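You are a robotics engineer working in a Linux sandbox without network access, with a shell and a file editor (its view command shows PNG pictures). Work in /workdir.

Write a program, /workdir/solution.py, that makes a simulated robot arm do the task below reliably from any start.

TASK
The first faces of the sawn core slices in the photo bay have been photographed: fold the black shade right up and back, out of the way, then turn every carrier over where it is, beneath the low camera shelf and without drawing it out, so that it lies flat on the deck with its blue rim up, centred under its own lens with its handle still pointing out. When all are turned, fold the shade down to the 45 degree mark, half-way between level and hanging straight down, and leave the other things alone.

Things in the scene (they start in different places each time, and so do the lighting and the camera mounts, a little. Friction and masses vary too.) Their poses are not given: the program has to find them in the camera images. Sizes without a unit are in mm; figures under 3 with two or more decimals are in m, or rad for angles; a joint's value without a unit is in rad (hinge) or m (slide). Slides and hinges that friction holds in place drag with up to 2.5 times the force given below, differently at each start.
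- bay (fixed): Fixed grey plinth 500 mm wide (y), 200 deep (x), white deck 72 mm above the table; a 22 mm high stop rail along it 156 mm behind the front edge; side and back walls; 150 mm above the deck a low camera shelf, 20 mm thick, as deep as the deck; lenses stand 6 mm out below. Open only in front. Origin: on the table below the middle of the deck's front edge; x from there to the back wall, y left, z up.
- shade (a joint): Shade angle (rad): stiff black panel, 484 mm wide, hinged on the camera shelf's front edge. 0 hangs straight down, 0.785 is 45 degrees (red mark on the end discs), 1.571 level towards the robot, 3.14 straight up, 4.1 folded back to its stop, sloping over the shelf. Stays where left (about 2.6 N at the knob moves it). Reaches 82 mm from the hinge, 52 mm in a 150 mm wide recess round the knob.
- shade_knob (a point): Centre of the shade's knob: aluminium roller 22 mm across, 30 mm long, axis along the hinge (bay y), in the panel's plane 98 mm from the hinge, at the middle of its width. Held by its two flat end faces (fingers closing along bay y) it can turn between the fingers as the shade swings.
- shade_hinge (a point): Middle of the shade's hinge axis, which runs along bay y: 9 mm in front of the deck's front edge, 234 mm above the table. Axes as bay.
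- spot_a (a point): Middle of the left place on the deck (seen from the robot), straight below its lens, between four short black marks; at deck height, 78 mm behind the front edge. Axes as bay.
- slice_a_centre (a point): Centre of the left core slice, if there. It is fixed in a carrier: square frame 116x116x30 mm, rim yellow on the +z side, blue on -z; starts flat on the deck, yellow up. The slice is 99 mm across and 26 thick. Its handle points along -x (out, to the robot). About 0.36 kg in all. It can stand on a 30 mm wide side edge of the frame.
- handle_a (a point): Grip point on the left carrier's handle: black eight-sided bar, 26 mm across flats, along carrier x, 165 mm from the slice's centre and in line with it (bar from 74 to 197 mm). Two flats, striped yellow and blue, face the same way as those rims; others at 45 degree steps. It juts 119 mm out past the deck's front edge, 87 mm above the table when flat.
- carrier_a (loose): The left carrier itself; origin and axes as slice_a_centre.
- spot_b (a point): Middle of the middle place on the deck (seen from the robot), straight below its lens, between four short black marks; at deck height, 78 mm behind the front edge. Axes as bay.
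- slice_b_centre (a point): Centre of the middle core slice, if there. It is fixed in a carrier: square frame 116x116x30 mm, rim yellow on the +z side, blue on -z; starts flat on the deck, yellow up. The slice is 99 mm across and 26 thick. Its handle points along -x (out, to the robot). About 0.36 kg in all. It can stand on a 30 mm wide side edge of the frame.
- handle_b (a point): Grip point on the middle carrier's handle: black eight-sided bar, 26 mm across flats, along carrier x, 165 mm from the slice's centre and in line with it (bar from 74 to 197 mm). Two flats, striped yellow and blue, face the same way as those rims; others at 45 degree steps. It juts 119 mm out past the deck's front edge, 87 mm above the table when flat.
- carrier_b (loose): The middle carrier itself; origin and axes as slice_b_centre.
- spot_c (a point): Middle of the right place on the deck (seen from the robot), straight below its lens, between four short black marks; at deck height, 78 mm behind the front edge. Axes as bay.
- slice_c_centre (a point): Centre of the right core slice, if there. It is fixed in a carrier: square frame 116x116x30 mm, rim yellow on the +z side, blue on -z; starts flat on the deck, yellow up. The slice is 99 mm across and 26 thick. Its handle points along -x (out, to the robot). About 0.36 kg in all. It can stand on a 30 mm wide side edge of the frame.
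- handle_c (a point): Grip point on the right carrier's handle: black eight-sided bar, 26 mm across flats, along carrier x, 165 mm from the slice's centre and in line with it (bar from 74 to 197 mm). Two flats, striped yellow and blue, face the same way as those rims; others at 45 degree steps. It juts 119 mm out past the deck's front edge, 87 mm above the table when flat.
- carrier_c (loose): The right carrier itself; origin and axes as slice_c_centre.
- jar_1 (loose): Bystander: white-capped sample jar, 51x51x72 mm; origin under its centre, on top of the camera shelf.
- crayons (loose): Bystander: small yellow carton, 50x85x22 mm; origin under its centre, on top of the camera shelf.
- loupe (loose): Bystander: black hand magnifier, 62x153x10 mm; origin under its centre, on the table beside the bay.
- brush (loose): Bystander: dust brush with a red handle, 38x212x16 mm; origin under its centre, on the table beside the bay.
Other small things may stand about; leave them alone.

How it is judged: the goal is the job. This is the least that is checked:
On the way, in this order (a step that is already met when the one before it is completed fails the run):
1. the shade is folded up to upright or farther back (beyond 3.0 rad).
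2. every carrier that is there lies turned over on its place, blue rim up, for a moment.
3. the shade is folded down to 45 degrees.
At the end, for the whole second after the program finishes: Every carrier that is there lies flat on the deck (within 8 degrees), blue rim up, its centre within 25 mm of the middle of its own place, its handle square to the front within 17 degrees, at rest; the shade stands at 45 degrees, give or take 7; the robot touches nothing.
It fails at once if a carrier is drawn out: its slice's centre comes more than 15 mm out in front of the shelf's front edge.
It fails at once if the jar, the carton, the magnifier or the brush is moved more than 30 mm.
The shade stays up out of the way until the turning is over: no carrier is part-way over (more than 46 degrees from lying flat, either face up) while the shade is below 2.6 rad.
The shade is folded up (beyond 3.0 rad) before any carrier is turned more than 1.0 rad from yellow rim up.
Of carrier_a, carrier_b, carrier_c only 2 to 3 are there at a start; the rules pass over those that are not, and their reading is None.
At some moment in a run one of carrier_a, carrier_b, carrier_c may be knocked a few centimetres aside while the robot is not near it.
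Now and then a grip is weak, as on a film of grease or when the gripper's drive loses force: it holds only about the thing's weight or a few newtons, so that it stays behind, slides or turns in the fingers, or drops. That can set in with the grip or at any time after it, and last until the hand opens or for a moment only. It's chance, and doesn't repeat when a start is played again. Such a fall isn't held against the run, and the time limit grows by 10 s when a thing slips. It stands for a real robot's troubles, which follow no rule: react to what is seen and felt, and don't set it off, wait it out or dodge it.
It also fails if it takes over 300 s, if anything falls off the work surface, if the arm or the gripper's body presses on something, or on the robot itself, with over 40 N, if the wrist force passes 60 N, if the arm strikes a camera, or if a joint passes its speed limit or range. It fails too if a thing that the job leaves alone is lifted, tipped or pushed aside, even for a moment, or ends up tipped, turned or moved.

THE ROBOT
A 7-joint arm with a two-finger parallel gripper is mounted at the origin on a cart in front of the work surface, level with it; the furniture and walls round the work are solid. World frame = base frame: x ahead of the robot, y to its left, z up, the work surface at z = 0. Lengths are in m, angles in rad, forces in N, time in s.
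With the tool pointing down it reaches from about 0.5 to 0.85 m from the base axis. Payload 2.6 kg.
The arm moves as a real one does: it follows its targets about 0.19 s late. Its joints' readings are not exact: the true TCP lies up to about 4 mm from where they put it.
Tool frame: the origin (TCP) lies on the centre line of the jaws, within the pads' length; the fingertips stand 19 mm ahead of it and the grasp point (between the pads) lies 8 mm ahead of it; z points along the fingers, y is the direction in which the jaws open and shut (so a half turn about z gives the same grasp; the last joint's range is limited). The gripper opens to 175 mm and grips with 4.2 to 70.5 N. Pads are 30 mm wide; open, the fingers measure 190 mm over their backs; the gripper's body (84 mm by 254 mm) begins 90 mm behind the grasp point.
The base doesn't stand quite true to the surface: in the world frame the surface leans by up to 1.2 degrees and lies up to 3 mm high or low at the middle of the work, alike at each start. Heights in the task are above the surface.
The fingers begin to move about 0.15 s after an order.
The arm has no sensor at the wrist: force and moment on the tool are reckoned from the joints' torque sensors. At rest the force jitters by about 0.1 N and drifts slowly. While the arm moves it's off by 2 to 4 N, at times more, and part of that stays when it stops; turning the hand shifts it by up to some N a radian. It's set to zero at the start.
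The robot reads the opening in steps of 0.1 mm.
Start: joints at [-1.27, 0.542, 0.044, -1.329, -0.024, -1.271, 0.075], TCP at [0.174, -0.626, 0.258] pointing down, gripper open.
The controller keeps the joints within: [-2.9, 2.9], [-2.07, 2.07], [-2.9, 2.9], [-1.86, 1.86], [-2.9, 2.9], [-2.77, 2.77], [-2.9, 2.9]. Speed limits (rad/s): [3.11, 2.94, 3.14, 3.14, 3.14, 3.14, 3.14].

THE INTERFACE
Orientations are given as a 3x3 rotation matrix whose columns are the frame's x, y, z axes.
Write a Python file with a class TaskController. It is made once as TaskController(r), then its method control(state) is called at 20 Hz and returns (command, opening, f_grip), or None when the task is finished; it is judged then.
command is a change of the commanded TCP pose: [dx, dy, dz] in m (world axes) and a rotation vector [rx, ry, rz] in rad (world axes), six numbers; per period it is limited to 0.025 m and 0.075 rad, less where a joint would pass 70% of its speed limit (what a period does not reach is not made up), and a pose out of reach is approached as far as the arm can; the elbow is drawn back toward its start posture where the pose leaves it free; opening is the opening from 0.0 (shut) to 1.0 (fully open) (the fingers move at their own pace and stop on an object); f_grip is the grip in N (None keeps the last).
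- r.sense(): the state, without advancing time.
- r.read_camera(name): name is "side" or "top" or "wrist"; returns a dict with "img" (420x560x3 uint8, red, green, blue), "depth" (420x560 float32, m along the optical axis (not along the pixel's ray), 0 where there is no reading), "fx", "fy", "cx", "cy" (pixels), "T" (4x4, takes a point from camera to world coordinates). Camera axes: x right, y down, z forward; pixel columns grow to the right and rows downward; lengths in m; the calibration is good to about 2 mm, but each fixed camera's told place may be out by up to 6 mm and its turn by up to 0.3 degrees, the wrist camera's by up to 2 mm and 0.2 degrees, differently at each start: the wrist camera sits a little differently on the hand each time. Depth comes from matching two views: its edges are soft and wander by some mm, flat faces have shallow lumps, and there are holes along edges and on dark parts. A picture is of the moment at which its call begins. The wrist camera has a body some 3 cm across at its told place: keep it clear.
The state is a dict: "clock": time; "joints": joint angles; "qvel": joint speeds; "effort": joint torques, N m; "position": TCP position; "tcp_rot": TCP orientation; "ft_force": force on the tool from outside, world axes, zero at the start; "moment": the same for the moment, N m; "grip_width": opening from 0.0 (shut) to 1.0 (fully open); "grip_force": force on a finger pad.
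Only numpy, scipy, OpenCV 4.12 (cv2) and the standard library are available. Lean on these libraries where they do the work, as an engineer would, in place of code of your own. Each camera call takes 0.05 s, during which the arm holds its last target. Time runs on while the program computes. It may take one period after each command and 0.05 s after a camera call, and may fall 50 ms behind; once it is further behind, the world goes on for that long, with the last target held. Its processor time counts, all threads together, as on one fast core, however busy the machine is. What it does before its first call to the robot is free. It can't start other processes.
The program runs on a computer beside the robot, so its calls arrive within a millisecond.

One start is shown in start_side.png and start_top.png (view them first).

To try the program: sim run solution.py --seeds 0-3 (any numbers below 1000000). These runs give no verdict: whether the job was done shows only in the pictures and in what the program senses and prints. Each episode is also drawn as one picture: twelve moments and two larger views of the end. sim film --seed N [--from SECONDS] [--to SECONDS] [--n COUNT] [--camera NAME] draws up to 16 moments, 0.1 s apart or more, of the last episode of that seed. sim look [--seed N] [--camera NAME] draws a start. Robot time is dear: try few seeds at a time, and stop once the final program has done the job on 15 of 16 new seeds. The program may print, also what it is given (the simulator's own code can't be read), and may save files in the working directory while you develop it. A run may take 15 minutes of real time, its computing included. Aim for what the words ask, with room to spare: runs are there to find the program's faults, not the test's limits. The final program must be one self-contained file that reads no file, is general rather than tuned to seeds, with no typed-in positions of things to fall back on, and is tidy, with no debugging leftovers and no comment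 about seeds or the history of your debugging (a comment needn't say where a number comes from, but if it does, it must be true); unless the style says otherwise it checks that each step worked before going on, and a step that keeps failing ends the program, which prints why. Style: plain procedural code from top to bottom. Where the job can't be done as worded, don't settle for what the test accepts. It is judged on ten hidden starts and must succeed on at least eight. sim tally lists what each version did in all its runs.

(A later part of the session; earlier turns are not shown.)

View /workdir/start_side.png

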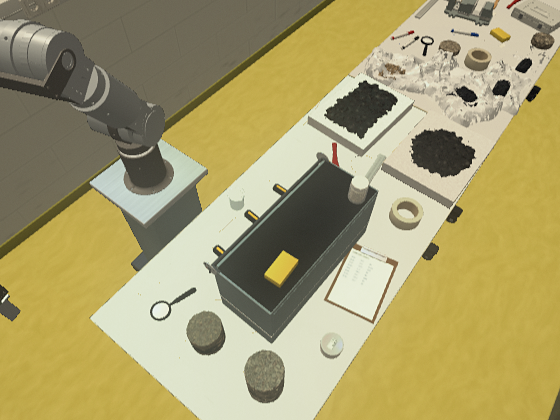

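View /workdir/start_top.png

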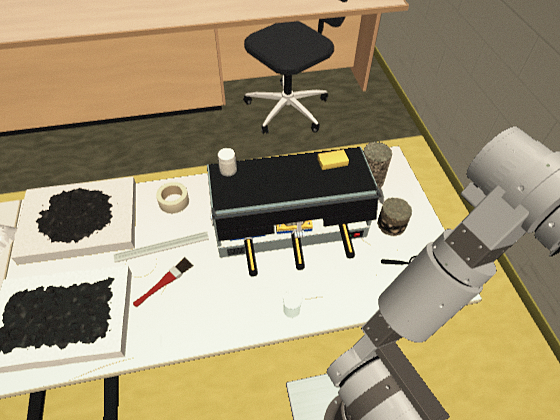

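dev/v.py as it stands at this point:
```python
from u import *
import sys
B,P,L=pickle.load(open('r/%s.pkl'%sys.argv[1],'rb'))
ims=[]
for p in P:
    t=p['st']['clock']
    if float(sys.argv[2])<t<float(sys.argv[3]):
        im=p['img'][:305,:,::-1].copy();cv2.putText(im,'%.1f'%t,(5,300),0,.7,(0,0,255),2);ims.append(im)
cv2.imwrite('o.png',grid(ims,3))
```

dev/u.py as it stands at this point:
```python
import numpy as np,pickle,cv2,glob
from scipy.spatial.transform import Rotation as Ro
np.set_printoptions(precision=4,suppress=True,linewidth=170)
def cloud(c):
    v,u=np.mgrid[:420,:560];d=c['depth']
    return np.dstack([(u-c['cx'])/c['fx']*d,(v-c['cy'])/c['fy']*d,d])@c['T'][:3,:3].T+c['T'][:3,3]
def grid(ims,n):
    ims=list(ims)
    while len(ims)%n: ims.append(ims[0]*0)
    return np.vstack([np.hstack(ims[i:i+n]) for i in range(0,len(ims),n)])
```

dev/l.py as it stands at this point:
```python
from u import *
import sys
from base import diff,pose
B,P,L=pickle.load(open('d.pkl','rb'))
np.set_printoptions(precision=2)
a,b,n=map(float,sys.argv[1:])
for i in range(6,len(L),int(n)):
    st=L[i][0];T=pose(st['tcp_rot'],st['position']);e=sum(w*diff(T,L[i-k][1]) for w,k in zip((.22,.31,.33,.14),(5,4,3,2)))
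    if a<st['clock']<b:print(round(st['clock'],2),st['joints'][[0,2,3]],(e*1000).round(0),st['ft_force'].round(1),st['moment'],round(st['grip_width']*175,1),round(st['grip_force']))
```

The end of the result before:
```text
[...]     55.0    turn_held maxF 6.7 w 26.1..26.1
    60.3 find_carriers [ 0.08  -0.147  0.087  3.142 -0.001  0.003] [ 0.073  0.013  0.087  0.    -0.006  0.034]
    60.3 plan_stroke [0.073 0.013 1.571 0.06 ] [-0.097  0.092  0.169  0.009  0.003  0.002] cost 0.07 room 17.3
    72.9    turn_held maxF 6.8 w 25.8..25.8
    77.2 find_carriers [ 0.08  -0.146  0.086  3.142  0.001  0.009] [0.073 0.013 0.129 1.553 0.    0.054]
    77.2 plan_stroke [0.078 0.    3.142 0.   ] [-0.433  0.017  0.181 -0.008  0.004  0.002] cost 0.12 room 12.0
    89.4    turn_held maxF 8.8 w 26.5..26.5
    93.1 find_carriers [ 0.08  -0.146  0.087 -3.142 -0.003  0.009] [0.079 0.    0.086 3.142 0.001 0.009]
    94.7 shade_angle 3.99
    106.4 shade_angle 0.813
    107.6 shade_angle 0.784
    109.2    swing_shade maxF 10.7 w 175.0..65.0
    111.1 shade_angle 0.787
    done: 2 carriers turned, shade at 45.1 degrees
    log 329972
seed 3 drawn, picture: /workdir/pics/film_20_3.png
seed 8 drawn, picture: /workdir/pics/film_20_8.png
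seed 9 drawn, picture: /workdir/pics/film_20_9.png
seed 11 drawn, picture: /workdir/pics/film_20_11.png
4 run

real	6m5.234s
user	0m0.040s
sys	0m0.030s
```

```bash
cd /workdir/dev; python3 v.py 387352 42 49; mv o.png o1.png; python3 v.py 092888 42 58; python3 -c "
from u import *
cv2.imwrite('o.png',np.vstack([cv2.imread('o1.png'),cv2.imread('o.png')]))"; cp r/092888.pkl d.pkl; python3 l.py 7 21 7; echo; python3 l.py 143 147.5 3; echo;cp r/352413.pkl d.pkl; python3 l.py 9 21 8; cd ..; sim film --seed 3 --from 37 --to 43.7 --n 16 --camera wrist
```

View /workdir/dev/o.png

View /workdir/pics/part_1_3.png

```text
7.1 [ 0.56 -0.33 -1.86] [ 1.  0.  0.  4. -0.  2.] [-2.5 -2.  -1.6] [-0.12  0.58 -0.12] 68.4 0
7.45 [ 0.86 -0.71 -1.86] [-0.  1.  0. -2.  3.  4.] [-3.6 -0.3 -2. ] [-0.02  0.63 -0.04] 65.0 0
7.8 [ 0.89 -0.85 -1.86] [ 0.  1.  1. -1.  1.  4.] [-1.8 -0.8 -1.7] [-0.05  0.52 -0.05] 65.0 0
8.15 [ 0.85 -0.9  -1.86] [-0.  1.  1. -5.  2.  2.] [-1.8 -0.5 -3.4] [-0.02  0.55 -0.03] 65.0 0
8.5 [ 0.84 -0.92 -1.86] [ 1.  1.  1.  2. -3.  2.] [-2.9 -0.7 -2.2] [-0.04  0.58 -0.04] 65.0 0
8.85 [ 0.84 -0.96 -1.86] [ 1.  1.  1.  1. -1.  1.] [-2.   0.1 -1.9] [0.01 0.52 0.01] 65.0 0
9.2 [ 0.83 -1.01 -1.86] [ 1.  0.  1. -1. -2.  1.] [-3.1 -0.6 -1.5] [-0.03  0.54 -0.05] 65.0 0
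9.55 [ 0.82 -1.05 -1.86] [ 1. -0.  1. -2. -2.  1.] [-1.7 -0.5 -0.8] [-0.04  0.42 -0.03] 65.0 0
9.9 [ 0.81 -1.06 -1.86] [ 1.  0.  1. -0. -2.  1.] [-2.1 -0.5 -1.2] [-0.04  0.49 -0.03] 65.0 0
10.25 [ 0.81 -1.06 -1.86] [ 1.  0.  1.  0. -2.  1.] [-2.2 -0.6 -1.1] [-0.04  0.47 -0.04] 65.0 0
10.6 [ 0.81 -1.06 -1.86] [ 1.  0.  1.  0. -2.  1.] [-2.2  0.4 -0.7] [-0.03  0.46  0.06] 29.9 14
10.95 [ 0.81 -1.06 -1.86] [ 1.  0.  1.  0. -2.  1.] [-1.9  0.9  0.5] [0.09 0.31 0.08] 29.9 14
11.3 [ 0.81 -1.07 -1.86] [-0.  0.  0.  4. -6. -7.] [10.8  6.4 15.2] [ 1.56 -3.19  0.3 ] 30.0 14
11.65 [ 0.81 -1.08 -1.82] [-4. -1. -3.  1.  1. -6.] [7.  1.7 0.1] [ 0.01 -1.45  0.11] 30.0 14
12.0 [ 0.78 -1.08 -1.77] [-4. -1. -3.  1.  1. -7.] [ 7.3  1.3 -2.3] [-0.13 -1.47  0.06] 30.0 14
12.35 [ 0.75 -1.07 -1.69] [-3. -1. -2.  1. -1. -8.] [ 7.6  1.6 -0.6] [ 0.03 -1.87  0.05] 30.0 14
12.7 [ 0.72 -1.03 -1.65] [-2. -1. -3. -0. -2. -8.] [ 7.4  2.4 -2.4] [ 0.38 -1.98 -0.01] 30.0 14
13.05 [ 0.73 -1.01 -1.67] [-3. -1. -3.  1.  2. -8.] [ 7.8  3.  -4.7] [ 0.27 -2.    0.05] 30.0 14
13.4 [ 0.75 -1.01 -1.68] [-3. -1. -4. -0.  2. -7.] [ 8.2  0.4 -6.2] [-0.2  -2.04  0.08] 30.0 14
13.75 [ 0.77 -1.01 -1.68] [-3. -1. -4. -0.  3. -7.] [ 6.5 -0.8 -6.5] [-0.38 -2.07  0.07] 30.0 14
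14.1 [ 0.77 -1.01 -1.66] [-4. -2. -5.  0.  6. -8.] [ 5.   1.4 -9.5] [-0.09 -1.51  0.11] 30.0 14
14.45 [ 0.76 -0.97 -1.62] [-5. -2. -5. -1.  9. -6.] [  1.5  -2.8 -11.2] [-0.78 -0.79  0.13] 30.0 14
14.8 [ 0.72 -0.91 -1.57] [-4. -1. -2. -1.  9. -3.] [-5.7 -5.5 -8.8] [-1.3   0.86  0.13] 29.9 14
15.15 [ 0.66 -0.82 -1.51] [-3. -1. -2. -1.  5. -2.] [-2.7 -5.6 -9.5] [-1.33  0.26  0.1 ] 29.9 14
15.5 [ 0.59 -0.72 -1.45] [-1. -0. -1. -0.  3. -1.] [ -3.1  -4.8 -12.8] [-1.2   0.36  0.08] 29.9 14
15.85 [ 0.51 -0.63 -1.39] [-1.  0. -0.  1.  1. -0.] [ -5.   -4.2 -12.4] [-0.97  0.71 -0.  ] 29.9 14
16.2 [ 0.44 -0.54 -1.33] [-2.  0.  1.  2.  2. -0.] [-8.4 -2.4 -4.4] [-0.55  1.52 -0.02] 29.9 14
16.55 [ 0.38 -0.46 -1.28] [-2.  1.  1.  2.  2.  0.] [-9.4 -2.  -5.1] [-0.46  1.74 -0.03] 29.9 14
16.9 [ 0.32 -0.39 -1.24] [-1.  1.  1.  2.  1.  0.] [-9.1 -0.9 -0.1] [-0.3   1.69 -0.03] 29.9 14
17.25 [ 0.28 -0.33 -1.21] [-1.  1.  2.  2.  1.  0.] [-6.6 -0.4  2.1] [-0.22  1.43 -0.03] 29.9 14
17.6 [ 0.25 -0.27 -1.2 ] [-0.  1.  2.  2. -2.  0.] [-4.7 -0.6  5.1] [-0.06  1.05 -0.1 ] 29.9 14
17.95 [ 0.22 -0.23 -1.19] [ 0.  1.  2.  1. -2.  0.] [-4.3  0.1  5.2] [-0.02  0.93 -0.08] 29.9 14
18.3 [ 0.19 -0.19 -1.19] [ 0.  1.  2.  2. -3.  0.] [-2.7 -1.4  5.5] [-0.14  0.75 -0.12] 29.9 14
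18.65 [ 0.17 -0.15 -1.19] [ 1.  1.  1.  1. -3.  0.] [-2.9 -0.5  4.4] [ 0.01  0.77 -0.14] 29.9 14
19.0 [ 0.16 -0.12 -1.19] [ 1.  1.  0.  1. -3.  0.] [-2.   0.2  5.8] [ 0.07  0.53 -0.11] 29.9 14
19.4 [ 0.14 -0.1  -1.2 ] [ 1.  1.  0.  1. -3.  0.] [-2.7 -0.3  5. ] [-0.04  0.62 -0.12] 29.9 14
19.75 [ 0.13 -0.08 -1.2 ] [ 1.  1. -0.  1. -2.  1.] [-1.4 -0.6 -1. ] [-0.05  0.01 -0.04] 64.2 0
20.1 [ 0.12 -0.06 -1.21] [ 0.  0.  0.  1. -1.  0.] [-1.3  0.  -0.8] [ 0.01 -0.   -0.  ] 65.0 0
20.45 [ 0.11 -0.04 -1.19] [-1.  0.  0.  0.  2.  0.] [-2.2  0.2 -3.6] [ 0.04  0.11 -0.  ] 65.0 0
20.8 [ 0.09 -0.01 -1.08] [ 1.  0.  0.  0. -2.  0.] [-1.9 -0.3 -2.2] [-0.02  0.1  -0.03] 65.0 0

143.03 [ 1.39 -0.73 -1.63] [ 0.  0. -0. -3. -1.  1.] [-2.1 -1.3 -2.2] [ 1.1   0.43 -0.14] 54.0 0
143.18 [ 1.38 -0.71 -1.63] [ 0.  0.  0. -3. -1.  1.] [-1.6 -1.  -3.3] [ 1.16  0.45 -0.1 ] 54.0 0
143.33 [ 1.37 -0.69 -1.63] [ 0.  0.  0. -3. -1.  1.] [-1.8 -1.  -2.4] [ 1.12  0.42 -0.13] 54.0 0
143.48 [ 1.36 -0.68 -1.63] [ 0. -0. -0. -3. -1.  1.] [-2.   0.3 -2.5] [ 1.15  0.44 -0.06] 54.0 0
143.63 [ 1.35 -0.67 -1.64] [ 1.  0. -1. -2. -2.  2.] [-2.4 -0.4 -2.4] [ 1.12  0.46 -0.13] 54.0 0
143.78 [ 1.35 -0.66 -1.65] [ 1.  0. -0. -2. -2.  2.] [-1.6 -0.8 -2.8] [ 1.13  0.46 -0.11] 54.0 0
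143.93 [ 1.34 -0.65 -1.67] [ 1.  0.  0. -0. -2.  1.] [-1.2 -0.2 -3. ] [ 1.15  0.45 -0.05] 54.0 0
144.08 [ 1.33 -0.65 -1.68] [ 0.  0.  0. -1. -1.  1.] [-2.4 -1.3 -1.7] [ 1.05  0.41 -0.17] 54.0 0
144.23 [ 1.32 -0.65 -1.69] [ 0.  0. -0. -2. -1.  1.] [-2.8 -1.1 -2.5] [ 1.11  0.47 -0.17] 54.0 0
144.38 [ 1.32 -0.65 -1.7 ] [ 0.  0. -0. -2. -1.  1.] [-2.3 -1.7 -2.2] [ 1.07  0.44 -0.17] 54.0 0
144.53 [ 1.31 -0.65 -1.7 ] [ 1.  0. -0. -2. -1.  1.] [-2.2 -1.4 -2.3] [ 1.07  0.43 -0.16] 54.0 0
144.68 [ 1.31 -0.64 -1.7 ] [ 0.  0. -1. -3. -1.  2.] [-2.2 -1.7 -2.5] [ 1.08  0.44 -0.18] 54.0 0
144.83 [ 1.31 -0.64 -1.7 ] [ 1.  0. -1. -2. -1.  2.] [-2.  -2.  -2.2] [ 1.06  0.42 -0.19] 47.9 0
144.98 [ 1.31 -0.64 -1.7 ] [ 0.  0. -1. -1. -1.  2.] [-2.  -1.6 -3.6] [ 1.34  0.52 -0.13] 26.9 14
145.13 [ 1.31 -0.64 -1.7 ] [ 0.  0. -1. -1. -1.  2.] [-2.7 -1.7 -3.6] [ 1.44  0.66 -0.19] 26.2 65
145.28 [ 1.31 -0.64 -1.7 ] [ 1.  0. -1. -1. -1.  2.] [-2.9 -1.7 -3.8] [ 1.46  0.7  -0.21] 26.2 65
145.43 [ 1.31 -0.64 -1.7 ] [ 1.  0. -1. -1. -1.  2.] [-2.8 -1.3 -4. ] [ 1.51  0.73 -0.14] 26.2 65
145.58 [ 1.31 -0.64 -1.7 ] [ 1.  0. -1. -1. -1.  2.] [-3.  -1.  -4.8] [ 1.8   0.73 -0.09] 26.1 65
145.73 [ 1.31 -0.64 -1.7 ] [ 1.  0. -0. -2. -2.  1.] [-2.4 -1.5 -3.7] [ 1.45  0.55 -0.09] 26.2 28
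145.88 [ 1.31 -0.64 -1.7 ] [ 1.  0. -0. -2. -1.  1.] [-2.  -1.2 -3.4] [ 1.45  0.52 -0.06] 26.2 28
146.03 [ 1.31 -0.63 -1.7 ] [ 1.  0. -0. -2. -1.  1.] [-1.8 -0.9 -3.3] [ 1.46  0.47 -0.01] 26.2 28
146.18 [ 1.31 -0.63 -1.7 ] [ 1.  0. -0. -2. -1.  1.] [-2.5 -0.5 -3.4] [ 1.44  0.45 -0.07] 26.0 65
146.33 [ 1.31 -0.63 -1.7 ] [ 1.  0. -0. -2. -1.  1.] [-2.3 -0.6 -3.4] [ 1.47  0.51 -0.03] 25.8 65
146.48 [ 1.31 -0.63 -1.7 ] [ 1.  0. -0. -2. -1.  1.] [-2.3 -0.6 -3.3] [ 1.46  0.49 -0.02] 25.8 65
146.63 [ 1.31 -0.63 -1.7 ] [ 1.  0. -0. -2. -1.  1.] [-2.5 -0.4 -2.8] [ 1.43  0.46 -0.01] 25.8 65
146.78 [ 1.31 -0.63 -1.7 ] [ 1.  0. -0. -2. -2.  1.] [-2.3  0.1 -1.5] [1.34 0.35 0.01] 25.8 65
146.93 [ 1.31 -0.63 -1.7 ] [ 1.  0. -0. -2. -2.  1.] [-2.9  0.2 -0.7] [ 1.25  0.23 -0.  ] 25.8 65
147.08 [ 1.31 -0.63 -1.7 ] [ 1.  0. -0. -2. -2.  1.] [-2.9  0.  -0.3] [ 1.19  0.16 -0.02] 25.8 65
147.23 [ 1.3  -0.63 -1.7 ] [ 1.  0. -0. -2. -2.  1.] [-3.1 -0.  -0.1] [ 1.14  0.12 -0.06] 25.8 65
147.38 [ 1.3  -0.63 -1.7 ] [ 0.  0. -0. -2. -1.  1.] [-2.6 -0.2 -0.9] [ 1.18  0.21 -0.06] 26.4 14

9.25 [ 0.73 -0.81 -1.86] [ 1.  1.  1. -0. -1.  2.] [ 5.6  1.  -0. ] [ 0.05  0.21 -0.39] 65.0 0
9.65 [ 0.72 -0.81 -1.86] [ 1.  1.  1.  1. -2.  2.] [4.7 2.4 0.2] [ 0.08  0.23 -0.42] 65.0 0
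10.05 [ 0.72 -0.81 -1.86] [ 1.  0.  1.  0. -2.  1.] [4.6 2.1 0.3] [ 0.09  0.25 -0.41] 58.9 0
10.45 [ 0.72 -0.81 -1.86] [ 1.  0.  1.  0. -2.  2.] [4.7 2.8 1.4] [ 0.21  0.21 -0.26] 29.9 14
10.85 [ 0.72 -0.81 -1.86] [ 1.  0.  0.  0. -7. -1.] [17.   5.8 14.2] [ 1.   -3.1   0.13] 30.0 14
11.25 [ 0.71 -0.82 -1.82] [-1. -0. -1.  0. -2. -1.] [15.8  3.1  1. ] [ 0.05 -1.86 -0.27] 30.0 14
11.65 [ 0.68 -0.81 -1.76] [-2. -0. -2.  0. -1. -2.] [16.3  2.5 -1.2] [ 0.16 -1.77 -0.2 ] 30.0 14
12.05 [ 0.62 -0.79 -1.67] [-1. -1. -2. -0. -3. -3.] [16.2  1.2 -1.1] [-0.21 -2.08 -0.25] 30.0 14
12.45 [ 0.59 -0.75 -1.65] [-0. -1. -3. -0. -2. -4.] [16.2  2.4 -2.9] [ 0.16 -2.02 -0.33] 30.0 14
12.85 [ 0.6  -0.73 -1.67] [-1. -1. -3.  0.  1. -4.] [15.1  2.6 -6.1] [-0.05 -1.92 -0.34] 30.0 14
13.25 [ 0.62 -0.73 -1.67] [-2. -1. -3. -0.  2. -4.] [16.   2.  -8.2] [-0.14 -2.11 -0.35] 30.0 14
13.65 [ 0.62 -0.72 -1.66] [-3. -1. -4.  0.  5. -4.] [12.8  2.6 -8.5] [-0.28 -1.42 -0.41] 30.0 14
14.05 [ 0.61 -0.69 -1.62] [-4. -1. -2. -1.  9. -1.] [ 1.9 -1.8 -8.8] [-1.2   1.09 -0.3 ] 29.9 14
14.45 [ 0.56 -0.63 -1.57] [-2. -0. -1. -0.  6. -0.] [ 4.1 -2.2 -8.2] [-1.04  0.74 -0.31] 29.9 14
14.85 [ 0.49 -0.55 -1.5 ] [-1. -0. -1.  1.  3.  0.] [ 2.6 -1.1 -9.7] [-1.    0.72 -0.3 ] 29.9 14
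15.25 [ 0.42 -0.47 -1.42] [-0.  0.  0.  1. -0.  1.] [ 3.  -1.  -7.6] [-0.64  0.94 -0.33] 29.9 14
15.65 [ 0.34 -0.39 -1.35] [-1.  1.  1.  2.  1.  1.] [-0.1  0.6 -5.4] [-0.39  1.38 -0.31] 29.9 14
16.05 [ 0.28 -0.32 -1.28] [-1.  1.  1.  2.  1.  1.] [ 0.1  1.  -2.5] [-0.19  1.56 -0.34] 29.9 14
16.45 [ 0.22 -0.26 -1.23] [-1.  1.  1.  2.  0.  1.] [-0.6  1.5  1.4] [ 0.03  1.62 -0.31] 29.9 14
16.85 [ 0.18 -0.2  -1.19] [-0.  1.  2.  3. -1.  1.] [0.8 1.2 3.5] [ 0.11  1.38 -0.31] 29.9 14
17.25 [ 0.14 -0.16 -1.16] [ 0.  1.  3.  3. -2.  1.] [3.5 2.5 5.7] [ 0.19  1.02 -0.48] 29.9 14
17.65 [ 0.12 -0.12 -1.15] [ 1.  1.  3.  3. -3.  1.] [3.5 2.2 6.7] [ 0.19  0.75 -0.4 ] 29.9 14
18.05 [ 0.1  -0.08 -1.15] [ 1.  1.  3.  3. -4.  1.] [5.5 2.8 6.5] [ 0.18  0.58 -0.54] 29.9 14
18.45 [ 0.08 -0.06 -1.15] [ 1.  1.  3.  3. -3.  1.] [4.3 2.4 3.5] [ 0.1   1.02 -0.56] 29.9 14
18.85 [ 0.07 -0.04 -1.15] [ 2.  1.  2.  2. -4.  1.] [6.  2.5 5.6] [ 0.18  0.52 -0.54] 29.9 14
19.3 [ 0.06 -0.02 -1.15] [ 2.  1.  2.  2. -3.  1.] [5.4 2.6 5.5] [ 0.19  0.62 -0.53] 29.9 14
19.7 [ 0.05 -0.   -1.15] [ 2.  1.  2.  3. -3.  1.] [4.6 3.3 5.4] [ 0.2   0.7  -0.54] 29.9 14
20.15 [ 0.04  0.01 -1.16] [ 2.  1.  2.  3. -3.  1.] [3.6 2.6 4.2] [ 0.07  0.87 -0.5 ] 29.9 14
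20.55 [ 0.04  0.03 -1.16] [ 2.  0.  1.  1. -3.  1.] [ 6.3  0.1 -0.8] [-0.1  -0.14 -0.39] 64.7 0
20.95 [ 0.03  0.04 -1.16] [ 1.  0.  0.  1. -1.  1.] [ 6.2  0.9 -0.8] [-0.08 -0.13 -0.43] 65.0 0
picture: /workdir/pics/part_1_3.png
```

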